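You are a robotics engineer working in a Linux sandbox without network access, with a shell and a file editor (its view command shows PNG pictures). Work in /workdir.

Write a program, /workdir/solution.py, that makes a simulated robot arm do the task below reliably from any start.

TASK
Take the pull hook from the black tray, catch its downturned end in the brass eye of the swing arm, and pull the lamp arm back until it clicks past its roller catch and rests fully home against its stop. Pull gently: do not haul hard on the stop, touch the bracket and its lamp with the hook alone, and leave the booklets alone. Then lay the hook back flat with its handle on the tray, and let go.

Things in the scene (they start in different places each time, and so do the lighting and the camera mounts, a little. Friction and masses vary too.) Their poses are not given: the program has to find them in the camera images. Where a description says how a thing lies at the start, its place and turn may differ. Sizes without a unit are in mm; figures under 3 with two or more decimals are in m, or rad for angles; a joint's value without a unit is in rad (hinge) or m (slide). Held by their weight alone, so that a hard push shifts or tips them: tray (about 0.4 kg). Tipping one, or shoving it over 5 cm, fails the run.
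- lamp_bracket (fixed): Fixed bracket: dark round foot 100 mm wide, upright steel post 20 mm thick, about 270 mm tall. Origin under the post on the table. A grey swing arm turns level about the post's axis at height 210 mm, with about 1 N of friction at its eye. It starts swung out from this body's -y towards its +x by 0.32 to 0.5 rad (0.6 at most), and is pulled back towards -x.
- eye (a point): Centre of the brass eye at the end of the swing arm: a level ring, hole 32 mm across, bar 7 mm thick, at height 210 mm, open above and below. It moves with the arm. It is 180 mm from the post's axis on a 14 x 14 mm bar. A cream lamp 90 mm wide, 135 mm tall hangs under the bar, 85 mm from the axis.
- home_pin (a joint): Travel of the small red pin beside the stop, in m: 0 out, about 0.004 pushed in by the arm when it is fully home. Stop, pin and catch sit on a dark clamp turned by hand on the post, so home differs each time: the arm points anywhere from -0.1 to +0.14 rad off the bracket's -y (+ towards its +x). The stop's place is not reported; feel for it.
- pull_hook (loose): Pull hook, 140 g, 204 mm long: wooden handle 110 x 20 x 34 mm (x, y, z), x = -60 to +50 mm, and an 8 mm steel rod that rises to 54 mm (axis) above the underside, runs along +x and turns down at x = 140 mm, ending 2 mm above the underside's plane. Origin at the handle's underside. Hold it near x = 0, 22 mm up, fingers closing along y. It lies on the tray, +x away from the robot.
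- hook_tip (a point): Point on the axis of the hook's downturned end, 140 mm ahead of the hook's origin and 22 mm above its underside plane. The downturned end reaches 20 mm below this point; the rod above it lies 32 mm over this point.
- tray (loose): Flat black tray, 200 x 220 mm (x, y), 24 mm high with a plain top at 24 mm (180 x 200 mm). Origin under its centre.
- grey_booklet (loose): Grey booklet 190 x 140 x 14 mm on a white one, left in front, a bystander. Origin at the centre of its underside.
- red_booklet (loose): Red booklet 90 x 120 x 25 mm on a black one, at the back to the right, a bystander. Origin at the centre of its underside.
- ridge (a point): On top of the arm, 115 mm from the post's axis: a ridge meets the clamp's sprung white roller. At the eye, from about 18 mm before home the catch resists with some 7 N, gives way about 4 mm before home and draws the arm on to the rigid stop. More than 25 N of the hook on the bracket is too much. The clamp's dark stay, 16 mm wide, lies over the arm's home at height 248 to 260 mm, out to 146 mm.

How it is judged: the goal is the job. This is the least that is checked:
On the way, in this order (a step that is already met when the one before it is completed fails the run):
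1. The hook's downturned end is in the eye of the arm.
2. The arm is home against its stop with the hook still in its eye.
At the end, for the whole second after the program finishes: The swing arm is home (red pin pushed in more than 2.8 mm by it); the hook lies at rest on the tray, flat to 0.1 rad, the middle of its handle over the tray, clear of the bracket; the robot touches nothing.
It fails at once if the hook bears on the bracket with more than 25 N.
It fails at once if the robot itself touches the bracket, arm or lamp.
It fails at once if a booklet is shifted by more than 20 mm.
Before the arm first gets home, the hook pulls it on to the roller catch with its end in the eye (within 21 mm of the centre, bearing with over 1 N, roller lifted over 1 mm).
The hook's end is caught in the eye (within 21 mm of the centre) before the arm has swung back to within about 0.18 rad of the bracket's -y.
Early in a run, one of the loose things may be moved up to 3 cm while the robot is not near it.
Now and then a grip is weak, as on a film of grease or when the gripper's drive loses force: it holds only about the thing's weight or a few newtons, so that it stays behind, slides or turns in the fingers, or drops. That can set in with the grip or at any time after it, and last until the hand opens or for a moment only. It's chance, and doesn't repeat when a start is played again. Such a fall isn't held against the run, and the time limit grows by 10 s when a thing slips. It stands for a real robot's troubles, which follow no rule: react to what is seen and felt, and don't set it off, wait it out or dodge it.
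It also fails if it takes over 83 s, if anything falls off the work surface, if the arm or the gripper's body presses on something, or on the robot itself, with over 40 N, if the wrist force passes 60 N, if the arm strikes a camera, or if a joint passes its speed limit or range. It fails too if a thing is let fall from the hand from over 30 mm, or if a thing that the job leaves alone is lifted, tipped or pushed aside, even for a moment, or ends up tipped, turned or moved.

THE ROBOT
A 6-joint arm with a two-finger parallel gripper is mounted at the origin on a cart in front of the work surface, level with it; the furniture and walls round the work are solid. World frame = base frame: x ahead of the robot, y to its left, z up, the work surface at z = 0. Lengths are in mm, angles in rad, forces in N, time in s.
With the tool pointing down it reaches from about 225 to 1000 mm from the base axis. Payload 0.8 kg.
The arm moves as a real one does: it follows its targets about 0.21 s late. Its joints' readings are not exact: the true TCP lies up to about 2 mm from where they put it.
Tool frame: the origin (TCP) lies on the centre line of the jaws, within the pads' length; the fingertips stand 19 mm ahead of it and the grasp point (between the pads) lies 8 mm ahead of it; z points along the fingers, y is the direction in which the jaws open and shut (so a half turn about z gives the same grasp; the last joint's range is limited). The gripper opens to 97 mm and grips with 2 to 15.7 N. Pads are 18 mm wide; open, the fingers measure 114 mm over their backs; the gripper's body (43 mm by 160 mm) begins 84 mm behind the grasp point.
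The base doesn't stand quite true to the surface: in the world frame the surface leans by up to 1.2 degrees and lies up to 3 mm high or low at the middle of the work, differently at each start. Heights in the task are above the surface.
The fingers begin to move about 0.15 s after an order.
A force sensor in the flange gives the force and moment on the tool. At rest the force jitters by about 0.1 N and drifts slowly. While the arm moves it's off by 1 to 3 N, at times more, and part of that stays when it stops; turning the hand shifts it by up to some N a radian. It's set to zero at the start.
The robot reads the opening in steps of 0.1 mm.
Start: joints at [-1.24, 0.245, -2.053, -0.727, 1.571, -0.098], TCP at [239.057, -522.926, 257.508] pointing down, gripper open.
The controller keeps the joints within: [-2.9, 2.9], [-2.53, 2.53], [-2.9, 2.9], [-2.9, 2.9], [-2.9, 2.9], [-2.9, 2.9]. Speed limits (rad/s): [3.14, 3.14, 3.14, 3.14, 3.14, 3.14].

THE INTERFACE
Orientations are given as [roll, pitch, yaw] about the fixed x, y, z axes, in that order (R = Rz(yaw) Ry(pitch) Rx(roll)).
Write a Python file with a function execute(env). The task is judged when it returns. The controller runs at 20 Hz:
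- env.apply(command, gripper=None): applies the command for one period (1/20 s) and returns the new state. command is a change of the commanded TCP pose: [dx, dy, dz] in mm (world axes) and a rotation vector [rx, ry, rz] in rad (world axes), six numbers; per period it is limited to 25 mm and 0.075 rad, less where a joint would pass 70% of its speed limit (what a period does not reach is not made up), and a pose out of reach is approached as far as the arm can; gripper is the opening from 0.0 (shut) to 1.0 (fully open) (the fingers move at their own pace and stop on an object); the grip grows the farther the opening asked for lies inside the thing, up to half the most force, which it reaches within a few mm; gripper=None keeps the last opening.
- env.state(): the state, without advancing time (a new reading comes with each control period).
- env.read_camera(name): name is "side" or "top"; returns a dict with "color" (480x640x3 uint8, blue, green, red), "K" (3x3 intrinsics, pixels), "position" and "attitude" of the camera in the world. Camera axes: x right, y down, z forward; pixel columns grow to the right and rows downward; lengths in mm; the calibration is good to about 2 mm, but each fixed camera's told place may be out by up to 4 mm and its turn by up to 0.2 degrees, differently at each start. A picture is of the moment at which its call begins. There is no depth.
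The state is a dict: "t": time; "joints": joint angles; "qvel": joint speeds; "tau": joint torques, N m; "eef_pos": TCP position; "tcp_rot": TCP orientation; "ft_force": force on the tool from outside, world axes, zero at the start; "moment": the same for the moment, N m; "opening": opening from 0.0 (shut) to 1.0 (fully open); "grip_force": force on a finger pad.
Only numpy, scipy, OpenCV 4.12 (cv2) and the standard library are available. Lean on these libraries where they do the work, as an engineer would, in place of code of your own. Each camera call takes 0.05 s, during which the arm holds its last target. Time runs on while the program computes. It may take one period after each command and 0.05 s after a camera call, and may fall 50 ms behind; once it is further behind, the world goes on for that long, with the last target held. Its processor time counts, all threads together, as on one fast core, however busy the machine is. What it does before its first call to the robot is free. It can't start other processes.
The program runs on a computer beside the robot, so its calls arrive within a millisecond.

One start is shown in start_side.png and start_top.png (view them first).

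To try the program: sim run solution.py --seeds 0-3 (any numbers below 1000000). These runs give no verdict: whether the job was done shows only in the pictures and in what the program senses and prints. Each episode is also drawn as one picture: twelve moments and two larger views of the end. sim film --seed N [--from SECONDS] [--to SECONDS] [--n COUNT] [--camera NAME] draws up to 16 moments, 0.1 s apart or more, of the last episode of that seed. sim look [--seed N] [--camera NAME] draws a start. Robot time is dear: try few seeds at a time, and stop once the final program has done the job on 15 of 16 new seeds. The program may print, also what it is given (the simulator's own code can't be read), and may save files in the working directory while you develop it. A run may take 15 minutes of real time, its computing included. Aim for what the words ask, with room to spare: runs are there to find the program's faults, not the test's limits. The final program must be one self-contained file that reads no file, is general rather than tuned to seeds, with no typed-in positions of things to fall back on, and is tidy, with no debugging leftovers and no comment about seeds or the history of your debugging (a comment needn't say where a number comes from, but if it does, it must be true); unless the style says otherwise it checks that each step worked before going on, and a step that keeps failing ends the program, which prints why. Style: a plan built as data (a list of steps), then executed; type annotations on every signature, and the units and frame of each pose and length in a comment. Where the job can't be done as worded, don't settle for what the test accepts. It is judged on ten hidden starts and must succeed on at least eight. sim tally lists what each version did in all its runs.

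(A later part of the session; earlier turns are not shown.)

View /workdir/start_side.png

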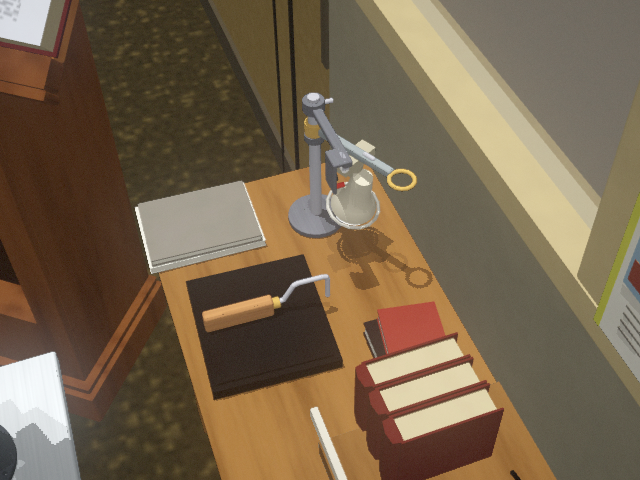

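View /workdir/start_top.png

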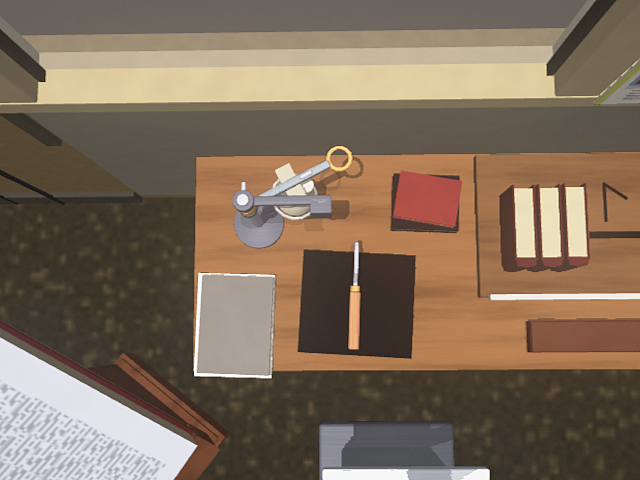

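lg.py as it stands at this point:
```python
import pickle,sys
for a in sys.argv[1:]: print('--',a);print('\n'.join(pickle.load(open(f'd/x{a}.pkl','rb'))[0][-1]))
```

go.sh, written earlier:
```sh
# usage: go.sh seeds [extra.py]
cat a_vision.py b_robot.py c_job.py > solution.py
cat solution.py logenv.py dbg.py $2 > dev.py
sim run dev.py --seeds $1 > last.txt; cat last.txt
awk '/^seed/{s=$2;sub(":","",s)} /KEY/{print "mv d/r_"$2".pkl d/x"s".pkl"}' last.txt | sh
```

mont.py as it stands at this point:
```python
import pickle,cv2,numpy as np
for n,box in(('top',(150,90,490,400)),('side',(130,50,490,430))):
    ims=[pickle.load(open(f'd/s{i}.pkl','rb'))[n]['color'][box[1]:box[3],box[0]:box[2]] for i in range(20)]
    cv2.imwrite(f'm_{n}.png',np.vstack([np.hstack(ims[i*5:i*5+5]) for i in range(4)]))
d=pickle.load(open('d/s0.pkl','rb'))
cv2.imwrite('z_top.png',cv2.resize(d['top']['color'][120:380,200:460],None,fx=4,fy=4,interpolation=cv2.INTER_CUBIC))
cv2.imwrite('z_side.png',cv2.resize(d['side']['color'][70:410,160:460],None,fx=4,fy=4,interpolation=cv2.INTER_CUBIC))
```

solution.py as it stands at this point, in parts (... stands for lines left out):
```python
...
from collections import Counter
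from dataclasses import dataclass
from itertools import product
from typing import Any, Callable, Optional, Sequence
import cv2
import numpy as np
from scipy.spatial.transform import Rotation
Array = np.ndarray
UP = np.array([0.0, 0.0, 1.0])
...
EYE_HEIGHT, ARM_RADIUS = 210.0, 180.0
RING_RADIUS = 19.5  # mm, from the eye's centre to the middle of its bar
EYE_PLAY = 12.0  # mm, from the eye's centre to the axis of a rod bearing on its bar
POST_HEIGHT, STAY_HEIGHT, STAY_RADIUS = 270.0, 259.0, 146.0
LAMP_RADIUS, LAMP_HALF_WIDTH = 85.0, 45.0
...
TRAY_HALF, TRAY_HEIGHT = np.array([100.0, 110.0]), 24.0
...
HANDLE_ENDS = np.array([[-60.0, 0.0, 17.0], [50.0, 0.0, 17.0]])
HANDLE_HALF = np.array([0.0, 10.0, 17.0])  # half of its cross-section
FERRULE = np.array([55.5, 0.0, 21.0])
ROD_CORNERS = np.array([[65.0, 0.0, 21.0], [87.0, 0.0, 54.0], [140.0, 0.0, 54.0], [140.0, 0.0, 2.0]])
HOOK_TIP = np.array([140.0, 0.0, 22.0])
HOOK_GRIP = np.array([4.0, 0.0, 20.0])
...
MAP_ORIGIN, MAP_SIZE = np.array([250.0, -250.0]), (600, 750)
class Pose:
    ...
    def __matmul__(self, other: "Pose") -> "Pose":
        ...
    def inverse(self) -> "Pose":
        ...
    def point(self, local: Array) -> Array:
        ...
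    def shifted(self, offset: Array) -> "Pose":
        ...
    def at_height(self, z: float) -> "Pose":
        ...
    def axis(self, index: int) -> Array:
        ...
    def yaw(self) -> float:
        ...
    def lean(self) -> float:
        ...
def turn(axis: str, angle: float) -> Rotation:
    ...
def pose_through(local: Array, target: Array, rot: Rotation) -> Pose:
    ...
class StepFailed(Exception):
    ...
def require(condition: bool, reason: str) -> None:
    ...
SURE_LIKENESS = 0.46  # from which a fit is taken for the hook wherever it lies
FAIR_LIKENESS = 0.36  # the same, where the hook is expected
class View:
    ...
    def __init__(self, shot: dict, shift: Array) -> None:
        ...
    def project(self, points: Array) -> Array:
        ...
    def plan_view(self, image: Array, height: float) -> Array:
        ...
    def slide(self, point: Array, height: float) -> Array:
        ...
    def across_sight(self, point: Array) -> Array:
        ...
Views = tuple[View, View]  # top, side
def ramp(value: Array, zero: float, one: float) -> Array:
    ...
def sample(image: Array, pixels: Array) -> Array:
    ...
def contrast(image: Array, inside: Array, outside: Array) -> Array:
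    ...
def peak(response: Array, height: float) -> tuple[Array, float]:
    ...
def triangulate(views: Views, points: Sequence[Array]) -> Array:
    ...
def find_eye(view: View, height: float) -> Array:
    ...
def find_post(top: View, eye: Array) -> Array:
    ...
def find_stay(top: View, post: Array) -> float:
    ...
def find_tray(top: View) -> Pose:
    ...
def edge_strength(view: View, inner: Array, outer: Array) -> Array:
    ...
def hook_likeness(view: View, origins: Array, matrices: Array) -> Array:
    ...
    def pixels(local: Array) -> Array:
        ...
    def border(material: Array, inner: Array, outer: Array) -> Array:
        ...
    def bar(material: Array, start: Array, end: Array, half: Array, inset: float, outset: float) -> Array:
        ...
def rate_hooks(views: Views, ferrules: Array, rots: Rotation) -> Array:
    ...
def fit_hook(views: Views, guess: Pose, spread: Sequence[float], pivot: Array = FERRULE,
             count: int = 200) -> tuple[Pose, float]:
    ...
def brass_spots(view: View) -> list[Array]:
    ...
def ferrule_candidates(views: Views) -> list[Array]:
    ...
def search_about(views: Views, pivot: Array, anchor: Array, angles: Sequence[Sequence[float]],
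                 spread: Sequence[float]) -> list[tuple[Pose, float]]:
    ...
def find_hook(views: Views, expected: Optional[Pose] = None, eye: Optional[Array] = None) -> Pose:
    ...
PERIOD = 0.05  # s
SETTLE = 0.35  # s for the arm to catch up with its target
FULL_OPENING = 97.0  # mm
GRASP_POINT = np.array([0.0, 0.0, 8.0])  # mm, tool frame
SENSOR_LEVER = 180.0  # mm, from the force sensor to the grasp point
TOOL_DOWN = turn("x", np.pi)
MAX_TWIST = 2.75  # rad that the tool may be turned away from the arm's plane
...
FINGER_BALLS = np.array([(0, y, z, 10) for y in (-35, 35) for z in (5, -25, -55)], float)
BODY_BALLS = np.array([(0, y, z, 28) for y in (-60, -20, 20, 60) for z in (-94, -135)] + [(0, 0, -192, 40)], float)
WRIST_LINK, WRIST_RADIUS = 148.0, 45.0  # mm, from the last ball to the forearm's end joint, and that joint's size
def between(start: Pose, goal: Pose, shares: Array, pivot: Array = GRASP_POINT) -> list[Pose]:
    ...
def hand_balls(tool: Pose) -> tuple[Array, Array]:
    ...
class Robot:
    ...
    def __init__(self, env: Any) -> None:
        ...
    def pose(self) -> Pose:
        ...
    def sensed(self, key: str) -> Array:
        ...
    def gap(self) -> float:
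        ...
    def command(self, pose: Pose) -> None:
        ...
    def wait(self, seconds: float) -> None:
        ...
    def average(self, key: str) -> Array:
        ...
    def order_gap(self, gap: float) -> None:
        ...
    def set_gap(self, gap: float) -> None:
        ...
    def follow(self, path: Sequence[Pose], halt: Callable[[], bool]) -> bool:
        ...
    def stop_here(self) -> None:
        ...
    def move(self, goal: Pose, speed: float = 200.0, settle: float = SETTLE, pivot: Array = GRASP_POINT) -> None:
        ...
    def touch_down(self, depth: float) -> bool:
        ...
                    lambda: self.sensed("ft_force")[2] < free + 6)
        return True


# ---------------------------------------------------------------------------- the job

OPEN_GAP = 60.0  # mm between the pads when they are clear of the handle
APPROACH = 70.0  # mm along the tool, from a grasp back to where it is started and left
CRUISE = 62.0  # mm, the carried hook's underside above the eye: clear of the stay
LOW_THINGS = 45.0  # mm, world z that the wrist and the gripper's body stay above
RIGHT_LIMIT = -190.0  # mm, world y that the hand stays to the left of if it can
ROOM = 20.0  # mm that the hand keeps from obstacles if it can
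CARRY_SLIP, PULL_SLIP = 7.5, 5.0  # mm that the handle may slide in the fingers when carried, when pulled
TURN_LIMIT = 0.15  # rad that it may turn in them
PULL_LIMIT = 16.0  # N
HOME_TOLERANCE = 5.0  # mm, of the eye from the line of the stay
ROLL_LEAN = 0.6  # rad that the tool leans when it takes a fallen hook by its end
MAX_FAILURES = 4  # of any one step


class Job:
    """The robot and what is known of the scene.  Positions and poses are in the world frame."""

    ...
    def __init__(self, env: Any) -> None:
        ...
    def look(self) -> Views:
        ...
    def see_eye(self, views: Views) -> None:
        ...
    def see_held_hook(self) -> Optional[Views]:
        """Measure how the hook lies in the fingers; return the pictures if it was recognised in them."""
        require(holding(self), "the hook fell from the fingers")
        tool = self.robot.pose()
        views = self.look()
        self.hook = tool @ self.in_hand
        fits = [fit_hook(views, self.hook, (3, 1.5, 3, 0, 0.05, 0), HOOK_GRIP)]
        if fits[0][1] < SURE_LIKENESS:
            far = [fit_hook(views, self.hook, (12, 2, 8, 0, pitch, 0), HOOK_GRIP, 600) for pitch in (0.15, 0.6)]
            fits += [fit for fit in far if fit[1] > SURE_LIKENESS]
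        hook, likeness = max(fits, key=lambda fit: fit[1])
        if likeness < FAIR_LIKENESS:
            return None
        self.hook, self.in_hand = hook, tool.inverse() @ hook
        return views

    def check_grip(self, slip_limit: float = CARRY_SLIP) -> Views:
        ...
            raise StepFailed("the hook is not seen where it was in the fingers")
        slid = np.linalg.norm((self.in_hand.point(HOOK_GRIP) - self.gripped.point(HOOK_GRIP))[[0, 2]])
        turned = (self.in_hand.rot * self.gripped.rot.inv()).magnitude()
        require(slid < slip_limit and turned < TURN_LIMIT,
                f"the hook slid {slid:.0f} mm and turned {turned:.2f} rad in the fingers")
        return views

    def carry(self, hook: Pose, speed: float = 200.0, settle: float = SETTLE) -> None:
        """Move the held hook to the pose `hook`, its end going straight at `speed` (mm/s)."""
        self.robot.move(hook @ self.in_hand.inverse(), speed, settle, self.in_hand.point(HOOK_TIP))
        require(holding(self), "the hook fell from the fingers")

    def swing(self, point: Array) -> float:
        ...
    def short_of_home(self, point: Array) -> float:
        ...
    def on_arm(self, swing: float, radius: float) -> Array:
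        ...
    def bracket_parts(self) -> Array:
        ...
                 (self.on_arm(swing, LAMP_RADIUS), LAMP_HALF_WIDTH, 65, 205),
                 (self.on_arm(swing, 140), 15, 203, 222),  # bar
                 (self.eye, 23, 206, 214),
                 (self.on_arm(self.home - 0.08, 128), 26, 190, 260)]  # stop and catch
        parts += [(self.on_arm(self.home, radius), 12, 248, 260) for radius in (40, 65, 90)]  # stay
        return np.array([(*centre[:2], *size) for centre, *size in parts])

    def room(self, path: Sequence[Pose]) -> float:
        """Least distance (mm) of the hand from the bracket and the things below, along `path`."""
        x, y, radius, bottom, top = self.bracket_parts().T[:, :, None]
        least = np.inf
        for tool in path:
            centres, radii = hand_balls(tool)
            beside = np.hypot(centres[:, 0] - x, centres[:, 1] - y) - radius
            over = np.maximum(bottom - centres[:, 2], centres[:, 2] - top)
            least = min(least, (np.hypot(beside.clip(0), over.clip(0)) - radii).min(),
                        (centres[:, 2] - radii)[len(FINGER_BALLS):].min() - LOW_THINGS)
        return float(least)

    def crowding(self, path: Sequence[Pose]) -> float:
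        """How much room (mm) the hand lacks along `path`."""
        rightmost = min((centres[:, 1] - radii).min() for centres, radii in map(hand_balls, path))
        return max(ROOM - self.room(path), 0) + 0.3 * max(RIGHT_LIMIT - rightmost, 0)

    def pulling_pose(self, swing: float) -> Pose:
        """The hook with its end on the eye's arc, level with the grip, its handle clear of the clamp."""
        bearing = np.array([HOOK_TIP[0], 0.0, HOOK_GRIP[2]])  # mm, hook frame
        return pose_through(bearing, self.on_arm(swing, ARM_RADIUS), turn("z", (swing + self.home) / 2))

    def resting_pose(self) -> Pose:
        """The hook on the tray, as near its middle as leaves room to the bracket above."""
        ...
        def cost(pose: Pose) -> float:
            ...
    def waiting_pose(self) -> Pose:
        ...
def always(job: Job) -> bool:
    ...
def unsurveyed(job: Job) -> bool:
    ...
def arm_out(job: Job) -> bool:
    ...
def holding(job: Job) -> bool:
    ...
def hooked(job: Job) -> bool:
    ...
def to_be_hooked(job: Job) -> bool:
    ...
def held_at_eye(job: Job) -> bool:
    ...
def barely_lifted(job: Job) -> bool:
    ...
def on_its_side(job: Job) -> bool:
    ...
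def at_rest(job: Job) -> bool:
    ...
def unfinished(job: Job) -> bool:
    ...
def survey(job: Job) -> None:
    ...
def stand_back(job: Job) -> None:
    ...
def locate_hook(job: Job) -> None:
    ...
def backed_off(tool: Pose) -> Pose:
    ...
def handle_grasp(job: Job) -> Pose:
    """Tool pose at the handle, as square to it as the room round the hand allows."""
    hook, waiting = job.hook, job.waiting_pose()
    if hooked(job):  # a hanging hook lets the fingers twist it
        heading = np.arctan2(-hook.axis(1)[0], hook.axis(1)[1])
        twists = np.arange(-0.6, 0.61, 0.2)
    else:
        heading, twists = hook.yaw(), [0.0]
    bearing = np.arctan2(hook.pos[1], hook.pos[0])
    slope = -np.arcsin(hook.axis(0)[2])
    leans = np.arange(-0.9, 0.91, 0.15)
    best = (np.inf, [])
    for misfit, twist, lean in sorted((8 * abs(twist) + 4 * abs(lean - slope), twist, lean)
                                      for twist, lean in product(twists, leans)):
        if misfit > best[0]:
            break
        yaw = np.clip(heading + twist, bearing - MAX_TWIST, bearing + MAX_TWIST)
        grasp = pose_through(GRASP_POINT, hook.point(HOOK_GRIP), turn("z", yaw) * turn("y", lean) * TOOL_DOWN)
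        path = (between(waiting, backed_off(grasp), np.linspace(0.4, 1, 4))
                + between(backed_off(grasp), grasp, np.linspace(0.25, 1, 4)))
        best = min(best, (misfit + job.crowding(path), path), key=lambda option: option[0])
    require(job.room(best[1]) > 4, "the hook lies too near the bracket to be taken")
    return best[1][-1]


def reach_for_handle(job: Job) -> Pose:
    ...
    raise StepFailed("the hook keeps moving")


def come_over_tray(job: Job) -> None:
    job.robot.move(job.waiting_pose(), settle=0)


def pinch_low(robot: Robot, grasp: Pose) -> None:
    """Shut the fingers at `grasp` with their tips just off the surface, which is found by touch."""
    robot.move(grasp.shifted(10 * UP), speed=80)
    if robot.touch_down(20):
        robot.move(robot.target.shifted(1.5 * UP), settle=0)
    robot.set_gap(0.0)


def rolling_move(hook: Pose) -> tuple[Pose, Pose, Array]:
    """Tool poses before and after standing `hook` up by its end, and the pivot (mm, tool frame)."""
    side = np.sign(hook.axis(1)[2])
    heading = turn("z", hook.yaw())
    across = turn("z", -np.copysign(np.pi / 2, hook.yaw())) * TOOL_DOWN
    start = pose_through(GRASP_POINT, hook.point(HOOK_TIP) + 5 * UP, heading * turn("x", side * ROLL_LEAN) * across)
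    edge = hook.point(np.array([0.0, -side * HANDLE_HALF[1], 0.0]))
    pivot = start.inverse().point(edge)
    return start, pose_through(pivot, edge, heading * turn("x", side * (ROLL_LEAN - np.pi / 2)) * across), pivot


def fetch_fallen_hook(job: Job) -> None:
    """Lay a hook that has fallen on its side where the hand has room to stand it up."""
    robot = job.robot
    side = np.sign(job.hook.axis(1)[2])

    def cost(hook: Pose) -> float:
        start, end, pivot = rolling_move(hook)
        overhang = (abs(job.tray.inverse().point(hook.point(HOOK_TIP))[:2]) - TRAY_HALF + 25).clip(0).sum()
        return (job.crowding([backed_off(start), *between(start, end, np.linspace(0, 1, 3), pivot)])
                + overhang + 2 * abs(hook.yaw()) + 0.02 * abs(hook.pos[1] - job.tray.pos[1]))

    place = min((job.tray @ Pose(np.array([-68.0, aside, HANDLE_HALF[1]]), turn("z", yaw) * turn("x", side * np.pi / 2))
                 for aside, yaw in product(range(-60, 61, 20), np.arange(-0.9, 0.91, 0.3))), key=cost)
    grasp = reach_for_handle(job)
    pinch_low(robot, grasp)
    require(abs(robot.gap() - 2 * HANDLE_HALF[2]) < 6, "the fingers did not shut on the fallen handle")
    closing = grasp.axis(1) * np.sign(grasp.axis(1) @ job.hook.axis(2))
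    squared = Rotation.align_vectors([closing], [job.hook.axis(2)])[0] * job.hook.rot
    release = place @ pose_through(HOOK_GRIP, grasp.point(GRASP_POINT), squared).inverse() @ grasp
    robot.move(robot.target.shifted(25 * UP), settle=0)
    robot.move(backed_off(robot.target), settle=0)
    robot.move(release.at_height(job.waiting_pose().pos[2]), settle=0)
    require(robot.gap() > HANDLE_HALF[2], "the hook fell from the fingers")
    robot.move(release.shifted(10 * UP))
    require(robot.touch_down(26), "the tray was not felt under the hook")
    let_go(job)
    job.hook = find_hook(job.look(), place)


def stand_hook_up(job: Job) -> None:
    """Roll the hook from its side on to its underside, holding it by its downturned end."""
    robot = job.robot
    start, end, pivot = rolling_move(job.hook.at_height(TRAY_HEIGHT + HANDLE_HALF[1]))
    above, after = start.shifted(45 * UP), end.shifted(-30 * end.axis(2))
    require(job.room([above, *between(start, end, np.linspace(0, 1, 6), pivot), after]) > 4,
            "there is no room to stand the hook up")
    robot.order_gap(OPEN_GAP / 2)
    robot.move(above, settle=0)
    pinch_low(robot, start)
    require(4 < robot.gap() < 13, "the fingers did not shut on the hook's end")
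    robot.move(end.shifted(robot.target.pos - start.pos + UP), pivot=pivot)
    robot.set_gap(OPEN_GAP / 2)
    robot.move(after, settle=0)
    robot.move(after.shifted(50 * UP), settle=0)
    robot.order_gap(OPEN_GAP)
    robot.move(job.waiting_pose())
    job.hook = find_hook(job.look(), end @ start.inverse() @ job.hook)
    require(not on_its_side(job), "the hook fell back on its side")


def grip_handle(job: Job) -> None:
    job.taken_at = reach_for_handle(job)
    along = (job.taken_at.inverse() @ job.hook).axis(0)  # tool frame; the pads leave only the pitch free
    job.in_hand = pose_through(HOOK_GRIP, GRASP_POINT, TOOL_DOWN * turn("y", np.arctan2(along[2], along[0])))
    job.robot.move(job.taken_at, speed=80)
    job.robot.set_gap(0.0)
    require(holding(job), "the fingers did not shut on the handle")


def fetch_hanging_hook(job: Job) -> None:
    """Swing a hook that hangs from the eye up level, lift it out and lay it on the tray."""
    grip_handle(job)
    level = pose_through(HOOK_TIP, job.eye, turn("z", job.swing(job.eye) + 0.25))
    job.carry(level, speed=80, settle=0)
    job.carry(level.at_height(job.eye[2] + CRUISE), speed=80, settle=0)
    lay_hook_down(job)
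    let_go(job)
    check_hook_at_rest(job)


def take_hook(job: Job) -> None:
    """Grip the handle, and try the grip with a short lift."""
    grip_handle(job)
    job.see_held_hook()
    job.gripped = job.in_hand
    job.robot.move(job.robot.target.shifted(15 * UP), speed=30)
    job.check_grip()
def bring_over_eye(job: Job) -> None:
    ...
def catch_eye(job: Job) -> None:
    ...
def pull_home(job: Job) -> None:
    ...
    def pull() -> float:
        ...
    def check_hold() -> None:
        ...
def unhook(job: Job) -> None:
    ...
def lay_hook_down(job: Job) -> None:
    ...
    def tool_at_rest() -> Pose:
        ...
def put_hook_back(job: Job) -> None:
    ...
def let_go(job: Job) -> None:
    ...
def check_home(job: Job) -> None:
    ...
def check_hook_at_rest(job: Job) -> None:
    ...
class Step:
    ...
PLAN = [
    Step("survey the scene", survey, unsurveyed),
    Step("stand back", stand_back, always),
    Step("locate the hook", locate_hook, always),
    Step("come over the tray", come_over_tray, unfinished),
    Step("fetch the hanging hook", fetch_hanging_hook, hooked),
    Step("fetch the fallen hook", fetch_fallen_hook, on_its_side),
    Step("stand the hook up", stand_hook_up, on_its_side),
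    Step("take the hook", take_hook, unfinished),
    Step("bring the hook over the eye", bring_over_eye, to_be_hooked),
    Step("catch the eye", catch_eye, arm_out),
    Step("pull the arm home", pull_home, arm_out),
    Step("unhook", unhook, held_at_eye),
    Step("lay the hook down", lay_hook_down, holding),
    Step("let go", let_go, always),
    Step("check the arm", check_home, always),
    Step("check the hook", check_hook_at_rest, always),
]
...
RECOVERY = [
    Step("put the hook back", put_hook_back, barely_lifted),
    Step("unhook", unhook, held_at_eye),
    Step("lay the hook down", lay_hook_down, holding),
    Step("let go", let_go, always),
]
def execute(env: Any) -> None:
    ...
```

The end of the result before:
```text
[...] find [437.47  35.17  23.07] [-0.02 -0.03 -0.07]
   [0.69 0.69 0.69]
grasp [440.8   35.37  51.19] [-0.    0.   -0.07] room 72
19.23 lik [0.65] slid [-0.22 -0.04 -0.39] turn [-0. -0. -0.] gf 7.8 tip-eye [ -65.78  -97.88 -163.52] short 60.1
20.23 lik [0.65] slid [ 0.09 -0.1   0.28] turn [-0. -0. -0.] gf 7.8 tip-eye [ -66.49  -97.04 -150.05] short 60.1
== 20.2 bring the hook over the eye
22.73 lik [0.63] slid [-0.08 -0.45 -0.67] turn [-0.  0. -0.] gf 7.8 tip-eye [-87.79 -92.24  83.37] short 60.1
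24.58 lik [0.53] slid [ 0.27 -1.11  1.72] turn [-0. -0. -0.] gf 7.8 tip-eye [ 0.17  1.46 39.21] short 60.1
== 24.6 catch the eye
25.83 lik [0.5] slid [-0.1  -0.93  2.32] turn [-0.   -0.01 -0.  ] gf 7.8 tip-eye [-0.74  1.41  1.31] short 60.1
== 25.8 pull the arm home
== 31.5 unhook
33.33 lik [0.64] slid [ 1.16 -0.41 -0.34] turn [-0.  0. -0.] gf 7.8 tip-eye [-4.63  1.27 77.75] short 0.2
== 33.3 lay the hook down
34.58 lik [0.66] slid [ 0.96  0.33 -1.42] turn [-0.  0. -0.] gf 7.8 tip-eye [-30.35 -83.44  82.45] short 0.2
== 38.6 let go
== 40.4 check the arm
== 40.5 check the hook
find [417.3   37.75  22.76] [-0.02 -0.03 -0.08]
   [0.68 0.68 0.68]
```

```bash
cd /workdir; cat > tip.py <<'E'

def _tip(j):
    if hasattr(j,'tp'):return
    j.tp=1;sg=1 if int(j.env.im[0][2]['position'][0])%2 else -1;r=j.robot
    g=pose_through(GRASP_POINT,j.hook.point(np.array([100.,0,54])),turn('z',j.hook.yaw())*TOOL_DOWN)
    r.move(g.shifted(30*UP),settle=0);r.move(g);r.set_gap(0.)
    e=j.hook.point(np.array([0,-sg*10.,0]));p=g.inverse().point(e)
    r.move(pose_through(p,e,turn('z',j.hook.yaw())*turn('x',sg*.65)*TOOL_DOWN),pivot=p)
    r.set_gap(90.);r.move(backed_off(r.target));r.move(j.waiting_pose());raise StepFailed('TEST tipped')
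PLAN.insert([s.name for s in PLAN].index('take the hook'),Step('tip',_tip,always))
E
sh go.sh 0,3 tip.py;  python3 lg.py 0 3 | grep -v lik
```

```text
seed 0: stopped at 9.54 s: the arm or the gripper's body pressed on something with over 40 N (gripper body/arm wrist3 on book_88_c1) (9.54 s, 0.42 s of it while the program computed)
  peaks (forces smoothed over 0.04 s; joint_speed as a share of its limit): {'wrist_N': 44.89, 'joint_speed': 0.33}
seed 3: ran (76.81 s, 2.66 s of it while the program computed)
  peaks (forces smoothed over 0.04 s; joint_speed as a share of its limit): {'wrist_N': 12.63, 'joint_speed': 0.4}
  printed:
    11.3 s: could not tip: TEST tipped
    28.1 s: could not stand the hook up: there is no room to stand the hook up
    43.6 s: could not stand the hook up: there is no room to stand the hook up
    59.1 s: could not stand the hook up: there is no room to stand the hook up
    75.0 s: could not stand the hook up: there is no room to stand the hook up
    Giving up: 'stand the hook up' keeps failing.
    KEY 406.023
seed 0 drawn, picture: /workdir/pics/film_44_0.png
seed 3 drawn, picture: /workdir/pics/film_44_3.png
2 run
-- 0
== 0.0 survey the scene
find [444.82  34.06  26.22] [-0.01 -0.01 -0.21]
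   [0.85 0.85]
== 0.5 stand back
== 3.1 locate the hook
find [444.85  34.11  23.78] [-0.01 -0.01 -0.21]
   [0.85 0.85 0.85]
== 3.4 come over the tray
== 4.6 take the hook
grasp [448.67  33.58  51.81] [ 0.    0.   -0.21] room 73
find [445.26  34.74  22.68] [-0.02 -0.01 -0.21]
   [0.75 0.75 0.75]
grasp [449.01  34.34  50.72] [-0.    0.   -0.21] room 72
== 12.8 let go
== 14.2 stand back
== 15.2 locate the hook
find [448.63  54.8   23.87] [-0.   -0.01  0.11]
   [0.32 0.84 0.84]
find [448.64  54.77  23.9 ] [-0.   -0.01  0.11]
   [0.85 0.84 0.84]
== 15.7 come over the tray
== 16.7 take the hook
grasp [452.36  55.27  51.94] [0.   0.   0.11] room 73
find [448.8   55.33  23.09] [-0.   -0.02  0.11]
   [0.71 0.71 0.71]
grasp [452.34  55.81  51.17] [0.   0.   0.11] room 72
== 20.5 bring the hook over the eye
== 25.0 catch the eye
== 26.2 pull the arm home
== 32.5 unhook
== 34.4 lay the hook down
== 39.7 let go
== 41.4 check the arm
== 41.5 check the hook
find [428.07  47.03  22.22] [-0.02 -0.02  0.07]
   [0.73 0.73 0.73]
-- 3
== 0.0 survey the scene
find [421.43  44.57  20.3 ] [-0.01 -0.02 -0.03]
   [0.81 0.81]
== 0.5 stand back
== 2.9 locate the hook
find [421.55  44.67  23.76] [-0.01 -0.03 -0.03]
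   [0.81 0.81 0.81]
== 3.2 come over the tray
== 11.3 let go
== 12.9 stand back
== 13.9 locate the hook
find [419.03  45.02  37.02] [-1.68 -0.03 -0.11]
   [0.61 0.84 0.84]
find [418.88  44.87  36.56] [-1.66 -0.03 -0.11]
   [0.83 0.83 0.83]
== 14.4 come over the tray
== 15.4 fetch the fallen hook
grasp [425.03  64.24  42.82] [-0.    0.   -0.11] room 64
find [419.13  45.4   34.66] [-1.63 -0.03 -0.11]
   [0.72 0.72 0.73]
grasp [425.38  64.78  41.58] [-0.    0.   -0.11] room 63
find [385.84  -6.87  49.19] [-1.97  0.03  0.59]
   [0.57 0.57 0.57]
== 28.1 stand the hook up
== 28.1 let go
== 29.4 stand back
== 30.2 locate the hook
find [383.11  -4.87  35.19] [-1.66 -0.04  0.53]
   [0.7  0.77 0.77]
find [383.08  -4.84  35.35] [-1.66 -0.04  0.53]
   [0.8 0.8 0.8]
== 30.7 come over the tray
== 31.7 fetch the fallen hook
grasp [376.55  14.41  41.73] [-0.    0.    0.53] room 63
find [386.67  -8.4   47.11] [-1.81  0.05  0.58]
   [0.55 0.55 0.55]
grasp [379.11   9.91  50.26] [0.   0.   0.58] room 71
find [386.51  -2.35  37.29] [-1.67 -0.02  0.54]
   [0.59 0.59 0.59]
== 43.6 stand the hook up
== 43.6 let go
== 44.9 stand back
== 45.7 locate the hook
find [385.82  -1.6   35.7 ] [-1.68 -0.04  0.53]
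   [0.79 0.79 0.79]
== 46.0 come over the tray
== 47.0 fetch the fallen hook
grasp [379.29  17.62  41.7 ] [-0.    0.    0.53] room 63
find [388.97  -5.42  40.72] [-1.52  0.06  0.57]
   [0.55 0.55 0.56]
grasp [381.53  13.55  49.59] [-0.    0.    0.57] room 71
find [384.62  -3.04  35.92] [-1.62 -0.03  0.53]
   [0.6 0.6 0.6]
== 59.1 stand the hook up
== 59.1 let go
== 60.4 stand back
== 61.2 locate the hook
find [384.09  -2.55  34.13] [-1.6  -0.03  0.53]
   [0.79 0.79 0.79]
== 61.5 come over the tray
== 62.5 fetch the fallen hook
grasp [377.49  16.75  41.69] [0.   0.   0.53] room 63
find [384.45  -2.44  39.48] [-1.85 -0.02  0.54]
   [0.55 0.55 0.55]
grasp [378.02  16.12  42.  ] [0.   0.   0.54] room 63
find [382.96  -3.05  32.48] [-1.55 -0.02  0.52]
   [0.55 0.55 0.55]
== 75.0 stand the hook up
```

```bash
cd /workdir; cat > ed.py <<'E'
class F:
    def __init__(s,n):s.n=n;s.s=open(n).read()
    def rep(s,a,b):
        assert s.s.count(a)==1,a
        s.s=s.s.replace(a,b);open(s.n,'w').write(s.s)
    def span(s,a,b,new):
        i=s.s.index(a);j=s.s.index(b,i);s.s=s.s[:i]+new+s.s[j:];open(s.n,'w').write(s.s)
E
python3 - <<'E'
from ed import F
f=F('c_job.py')
f.span("RIGHT_LIMIT =","ROOM =","KEEP_OUT = np.array([505.0, -190.0])  # mm, world: ahead of and right of this corner stands fixed furniture\n")
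f.span("    def room(","    def pulling_pose",'''    def room(self, path: Sequence[Pose]) -> float:
        """Least distance (mm) of the hand from bracket, furniture and low things, along `path`."""
        x, y, radius, bottom, top = self.bracket_parts().T[:, :, None]
        least = np.inf
        for tool in path:
            centres, radii = hand_balls(tool)
            beside = np.hypot(centres[:, 0] - x, centres[:, 1] - y) - radius
            over = np.maximum(bottom - centres[:, 2], centres[:, 2] - top)
            to_bracket = np.hypot(beside.clip(0), over.clip(0)) - radii
            to_furniture = np.linalg.norm(((KEEP_OUT - centres[:, :2]) * (1, -1)).clip(0), axis=1) - radii
            to_low_things = (centres[:, 2] - radii - LOW_THINGS)[len(FINGER_BALLS):]
            least = min(least, to_bracket.min(), to_furniture.min(), to_low_things.min())
        return float(least)

    def crowding(self, path: Sequence[Pose]) -> float:
        """How much room (mm) the hand lacks along `path`."""
        return max(ROOM - self.room(path), 0.0)

''')
f.span("ROLL_LEAN =","MAX_FAIL","ROLL_LEANS = (0.6, -0.82)  # rad that the tool leans as it starts and ends standing a fallen hook up\n")
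f.span("def pinch_low","def grip_handle",'''def pinch_low(robot: Robot, grasp: Pose) -> None:
    """Shut the fingers at `grasp` with their tips just off the surface, which is found by touch."""
    robot.move(grasp.shifted(9 * UP), speed=80)
    if robot.touch_down(22):
        robot.move(robot.target.shifted(1.5 * UP), settle=0)
    robot.set_gap(0.0)


@dataclass(frozen=True)
class Roll:
    """Tool poses (world frame) that stand a fallen hook up, turning about `pivot` (mm, tool frame)."""

    above: Pose
    start: Pose
    end: Pose
    away: Pose
    pivot: Array

    def path(self) -> list[Pose]:
        return [self.above, *between(self.start, self.end, np.linspace(0, 1, 5), self.pivot), self.away]


def plan_roll(hook: Pose) -> Roll:
    """The roll of a hook on its side about the handle's lower edge, held by the downturned end."""
    side = np.sign(hook.axis(1)[2])
    across = turn("z", -np.copysign(np.pi / 2, hook.yaw())) * TOOL_DOWN
    first, last = (turn("z", hook.yaw()) * turn("x", side * lean) * across for lean in ROLL_LEANS)
    start = pose_through(GRASP_POINT, hook.point(HOOK_TIP) + 5 * UP, first)
    edge = hook.point(np.array([0.0, -side * HANDLE_HALF[1], 0.0]))
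    pivot = start.inverse().point(edge)
    end = pose_through(pivot, edge, last)
    return Roll(start.shifted(35 * UP), start, end, end.shifted(15 * UP - 30 * end.axis(2)), pivot)


def rolling_place(job: Job) -> Pose:
    """Pose on the tray for the fallen hook, still on its side, with room for the hand to roll it."""
    lying = turn("x", np.sign(job.hook.axis(1)[2]) * np.pi / 2)
    supports = np.array([[-20.0, 0.0, -30.0], [-20.0, 0.0, 35.0], [160.0, 0.0, -30.0], [160.0, 0.0, 35.0]])  # mm, hook
    best = (np.inf, job.hook)
    for effort, x, y, yaw in sorted((3 * abs(yaw) + 0.02 * np.hypot(x, y), x, y, yaw) for x, y, yaw
                                    in product(range(-60, 61, 20), range(-60, 61, 20), np.arange(-2.4, 2.5, 0.3))):
        if effort > best[0]:
            break
        on_tray = pose_through(supports.mean(axis=0), np.array([x, y, HANDLE_HALF[1]]), turn("z", yaw) * lying)
        if np.all(abs(on_tray.point(supports)[:, :2]) < TRAY_HALF + 11):
            place = job.tray @ on_tray
            best = min(best, (effort + job.crowding(plan_roll(place).path()), place), key=lambda option: option[0])
    require(job.room(plan_roll(best[1]).path()) > LEAST_ROOM, "there is no room to stand the hook up")
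    return best[1]


def fetch_fallen_hook(job: Job) -> None:
    """Lay a hook that has fallen on its side where the hand has room to stand it up."""
    robot = job.robot
    place, grasp = rolling_place(job), handle_grasp(job)
    robot.move(backed_off(grasp), settle=0)
    pinch_low(robot, grasp)
    require(abs(robot.gap() - 2 * HANDLE_HALF[2]) < 6, "the fingers did not shut on the fallen handle")
    closing = grasp.axis(1) * np.sign(grasp.axis(1) @ job.hook.axis(2))
    squared = Rotation.align_vectors([closing], [job.hook.axis(2)])[0] * job.hook.rot
    middle = np.array([HOOK_GRIP[0], 0.0, HANDLE_HALF[2]])  # mm, hook frame: the pads centre it
    release = place @ pose_through(middle, grasp.point(GRASP_POINT), squared).inverse() @ grasp
    robot.move(backed_off(robot.target), settle=0)
    robot.move(robot.target.shifted((job.waiting_pose().pos - robot.target.pos) * (1 - UP)), settle=0)
    robot.move(release.at_height(robot.target.pos[2]), settle=0)
    require(robot.gap() > HANDLE_HALF[2], "the hook fell from the fingers")
    robot.move(release.shifted(9 * UP))
    require(robot.touch_down(26), "the tray was not felt under the hook")
    let_go(job)
    job.hook = place


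def stand_hook_up(job: Job) -> None:
    """Roll the hook past its balance by the downturned end, so that it settles on its underside."""
    robot, roll = job.robot, plan_roll(job.hook)
    robot.order_gap(ROD_GAP)
    robot.move(roll.above, settle=0)
    pinch_low(robot, roll.start)
    require(4 < robot.gap() < 13, "the fingers did not shut on the hook's end")
    robot.move(roll.end.shifted((robot.target.pos - roll.start.pos) * UP), pivot=roll.pivot)
    robot.set_gap(ROD_GAP)
    robot.move(roll.away, settle=0)
    robot.move(Pose(roll.away.pos + 50 * UP, turn("z", roll.away.yaw()) * TOOL_DOWN), settle=0)
    robot.order_gap(OPEN_GAP)
    robot.move(job.waiting_pose())
    job.hook = roll.end @ roll.start.inverse() @ job.hook
    locate_hook(job)
    require(not on_its_side(job), "the hook fell back on its side")


''')
f.rep("job.room(best[1]) > 4","job.room(best[1]) > LEAST_ROOM")
f.rep("ROOM = 20.0  # mm that the hand keeps from obstacles if it can","ROOM, LEAST_ROOM = 20.0, 5.0  # mm that the hand keeps from obstacles if it can, and in any case")
f.rep("APPROACH = ","ROD_GAP = 32.0  # mm, the same for the downturned end\nAPPROACH = ")
E
cat a_vision.py b_robot.py c_job.py > solution.py; cat > t3.py <<'E'
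from solution import *
import pickle,time
np.set_printoptions(suppress=True,precision=2,linewidth=200)
class E:
    def __init__(s,i):s.d=pickle.load(open(f'd/s{i}.pkl','rb'))
    def state(s):return dict(eef_pos=[0,0,0.],tcp_rot=[0,0,0.])
    def read_camera(s,n):return s.d[n]
for i in range(20):
    j=Job(E(i));survey(j);o=[]
    for sd in(1,-1):
        j.hook=Pose(j.hook.pos,turn('x',sd*1.57));t=time.time()
        try:p=rolling_place(j);o.append('%s yaw %.1f room %.0f %.1fs'%((p.pos-j.tray.pos).round(),p.yaw(),j.room(plan_roll(p).path()),time.time()-t))
        except StepFailed:o.append('NONE')
    print(i,*o,sep=' | ')
E
python3 t3.py
```

```text
0 | [-53. -82.  10.] yaw 0.7 room 21 0.1s | [-50. -86.  10.] yaw 0.7 room 23 0.1s
1 | [-37.  60.  10.] yaw -1.0 room 28 0.1s | [-66. -51.  10.] yaw 0.8 room 29 0.1s
2 | [-64. -81.  10.] yaw 0.3 room 21 0.1s | [-53. -84.  10.] yaw 0.6 room 27 0.1s
3 | [-71. -68.  10.] yaw 0.8 room 20 0.1s | [-67. -71.  10.] yaw 0.8 room 20 0.1s
4 | [-59. -57.  10.] yaw 0.6 room 22 0.1s | [-59.  37.  10.] yaw -0.6 room 21 0.0s
5 | [-53. -82.  10.] yaw 0.7 room 26 0.0s | [-50. -86.  10.] yaw 0.7 room 18 0.1s
6 | [-59.  51.  10.] yaw -1.3 room 22 0.1s | [54. 45. 10.] yaw -2.5 room 27 0.2s
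7 | [-42.  50.  10.] yaw -1.5 room 26 0.1s | [50. 49. 10.] yaw -2.4 room 39 0.2s
8 | [-2. 70. 10.] yaw -1.5 room 20 0.1s | [50. 49. 10.] yaw -2.4 room 45 0.2s
9 | [-59. -57.  10.] yaw 0.6 room 34 0.0s | [-56. -42.  10.] yaw 0.6 room 21 0.0s
10 | [-66.  45.  10.] yaw -1.4 room 23 0.2s | [ 21. -38.  10.] yaw 2.2 room 24 0.2s
11 | [-90.  -1.  10.] yaw 0.0 room 22 0.0s | [-90.  -6.  10.] yaw 0.0 room 22 0.0s
12 | [-53. -82.  10.] yaw 0.7 room 20 0.0s | [-68.  28.  10.] yaw -0.8 room 20 0.1s
13 | [-63. -64.  10.] yaw 0.4 room 29 0.0s | [-53. -46.  10.] yaw 0.7 room 23 0.0s
14 | [-5. 70. 10.] yaw -1.5 room 31 0.1s | [48. 51. 10.] yaw -2.4 room 36 0.2s
15 | [-47.  43.  10.] yaw -1.1 room 25 0.1s | [-68.  28.  10.] yaw -0.8 room 23 0.1s
16 | [-25.  45.  10.] yaw -1.2 room 30 0.1s | [-47.  31.  10.] yaw -0.9 room 23 0.1s
17 | [-65. -72.  10.] yaw 0.5 room 21 0.0s | [-67. -71.  10.] yaw 0.8 room 19 0.1s
18 | [-65. -72.  10.] yaw 0.5 room 20 0.1s | [-56.  42.  10.] yaw -0.7 room 22 0.0s
19 | [-46.  46.  10.] yaw -1.4 room 28 0.1s | [ 24. -78.  10.] yaw 2.2 room 20 0.2s
```

```bash
cd /workdir; python3 - <<'E'
from ed import F
f=F('c_job.py')
f.span("    def carry(","        require(holding",'''    def carry(self, hook: Pose, speed: float = 200.0, settle: float = SETTLE, pivot: Array = HOOK_GRIP) -> None:
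        """Move the held hook to the pose `hook` at `speed` (mm/s), `pivot` (mm, hook frame) going straight."""
        self.robot.move(hook @ self.in_hand.inverse(), speed, settle, self.in_hand.point(pivot))
''')
f.rep("job.carry(level, speed=80, settle=0)","job.carry(level, speed=80, settle=0, pivot=HOOK_TIP)")
f.rep('''            best = min(best, (effort + job.crowding(plan_roll(place).path()), place), key=lambda option: option[0])''',
'''            at_handle = Pose(place.pos + 20 * UP, turn("z", place.yaw()) * TOOL_DOWN)
            crowding = job.crowding([at_handle, backed_off(at_handle), *plan_roll(place).path()])
            best = min(best, (effort + crowding, place), key=lambda option: option[0])''')
f=F('tip.py')
f.rep("turn('z',j.hook.yaw())*TOOL_DOWN","turn('z',j.hook.yaw())*turn('x',-sg*.3)*TOOL_DOWN");f.rep("sg*.65","sg*.3")
f.rep("r.move(backed_off(r.target))","r.move(r.target.shifted(40*UP))")
E
cat a_vision.py b_robot.py c_job.py > solution.py; python3 t3.py | cut -c1-110 | sed -n '7,9p;11p;15p'; sh go.sh 0,14 tip.py;  python3 lg.py 0 14 | grep -v lik
```

```text
6 | [-59.  51.  10.] yaw -1.3 room 22 0.1s | [54. 45. 10.] yaw -2.5 room 27 0.2s
7 | [-42.  50.  10.] yaw -1.5 room 26 0.2s | [ 33. -45.  10.] yaw 2.4 room 29 0.3s
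8 | [-2. 70. 10.] yaw -1.5 room 20 0.1s | [50. 49. 10.] yaw -2.4 room 45 0.3s
10 | [-66.  45.  10.] yaw -1.4 room 23 0.2s | [ 21. -38.  10.] yaw 2.2 room 24 0.3s
14 | [-25.  69.  10.] yaw -1.5 room 31 0.1s | [28. 50. 10.] yaw -2.4 room 39 0.3s
seed 0: ran (66.38 s, 2.03 s of it while the program computed)
  peaks (forces smoothed over 0.04 s; joint_speed as a share of its limit): {'wrist_N': 10.67, 'joint_speed': 0.45}
  printed:
    11.4 s: could not tip: TEST tipped
    Done: the arm is home and the hook lies on the tray.
    KEY 433.433
seed 14: ran (70.47 s, 3.52 s of it while the program computed)
  peaks (forces smoothed over 0.04 s; joint_speed as a share of its limit): {'wrist_N': 11.87, 'joint_speed': 0.63}
  printed:
    11.2 s: could not tip: TEST tipped
    Done: the arm is home and the hook lies on the tray.
    KEY 397.439
seed 0 drawn, picture: /workdir/pics/film_46_0.png
seed 14 drawn, picture: /workdir/pics/film_46_14.png
2 run
-- 0
== 0.0 survey the scene
find [444.82  34.06  26.22] [-0.01 -0.01 -0.21]
   [0.85 0.85]
== 0.5 stand back
== 3.1 locate the hook
find [444.86  34.02  23.9 ] [-0.01 -0.01 -0.21]
   [0.85 0.85 0.85]
== 3.4 come over the tray
== 11.4 let go
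== 13.0 stand back
== 13.9 locate the hook
find [440.74  26.31  33.83] [ 1.58 -0.   -0.07]
   [0.44 0.88 0.87]
find [440.67  26.24  33.84] [ 1.58 -0.   -0.07]
   [0.88 0.88 0.87]
== 14.4 come over the tray
== 15.4 fetch the fallen hook
grasp [443.33   6.02  41.58] [-0.    0.   -0.07] room 63
== 26.1 stand the hook up
find [416.27 -17.08  29.36] [-0.04  0.05  0.75]
   [0.68 0.69 0.7 ]
find [415.51 -14.2   23.39] [-0.   -0.04  0.73]
   [0.71 0.71 0.71]
find [415.36 -13.85  22.96] [ 0.01 -0.05  0.74]
   [0.71 0.71 0.71]
== 38.7 take the hook
grasp [417.74 -11.96  51.13] [-0.    0.    0.74] room 72
find [412.96 -12.58  15.85] [ 0.01 -0.07  0.72]
   [0.49]
grasp [415.03 -10.99  44.08] [0.   0.   0.72] room 65
== 43.0 bring the hook over the eye
== 47.9 catch the eye
== 49.2 pull the arm home
== 55.1 unhook
== 57.0 lay the hook down
== 62.2 let go
== 64.0 check the arm
== 64.1 check the hook
find [427.66  63.07  22.35] [-0.01 -0.02  0.07]
   [0.73 0.73 0.73]
-- 14
== 0.0 survey the scene
find [456.44  32.28  17.36] [-0.04 -0.01  0.15]
   [0.85 0.85]
== 0.5 stand back
== 3.0 locate the hook
find [456.5   32.58  23.64] [-0.03 -0.01  0.15]
   [0.83 0.83 0.83]
== 3.4 come over the tray
== 11.2 let go
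== 12.8 stand back
== 13.8 locate the hook
find [451.84  23.89  35.18] [ 1.6  -0.01  0.29]
   [0.5  0.86 0.86]
find [451.79  23.9   34.16] [ 1.58 -0.01  0.28]
   [0.86 0.86 0.86]
== 14.3 come over the tray
== 15.3 fetch the fallen hook
grasp [461.23   5.82  41.92] [-0.    0.    0.28] room 63
== 27.4 stand the hook up
find [421.9  109.86  21.75] [ 0.08 -0.04 -1.17]
   [0.59]
== 39.0 take the hook
grasp [421.62 106.23  49.82] [-0.    0.   -1.17] room 71
find [418.42 110.73  24.59] [-0.    0.   -1.17]
   [0.74 0.75 0.75]
grasp [420.05 107.    52.57] [-0.    0.   -1.17] room 74
== 43.9 bring the hook over the eye
== 49.6 catch the eye
== 51.1 pull the arm home
== 59.2 unhook
== 61.2 lay the hook down
== 66.4 let go
== 68.1 check the arm
== 68.2 check the hook
find [444.72  14.53  23.23] [-0.01 -0.01  0.05]
   [0.65]
```

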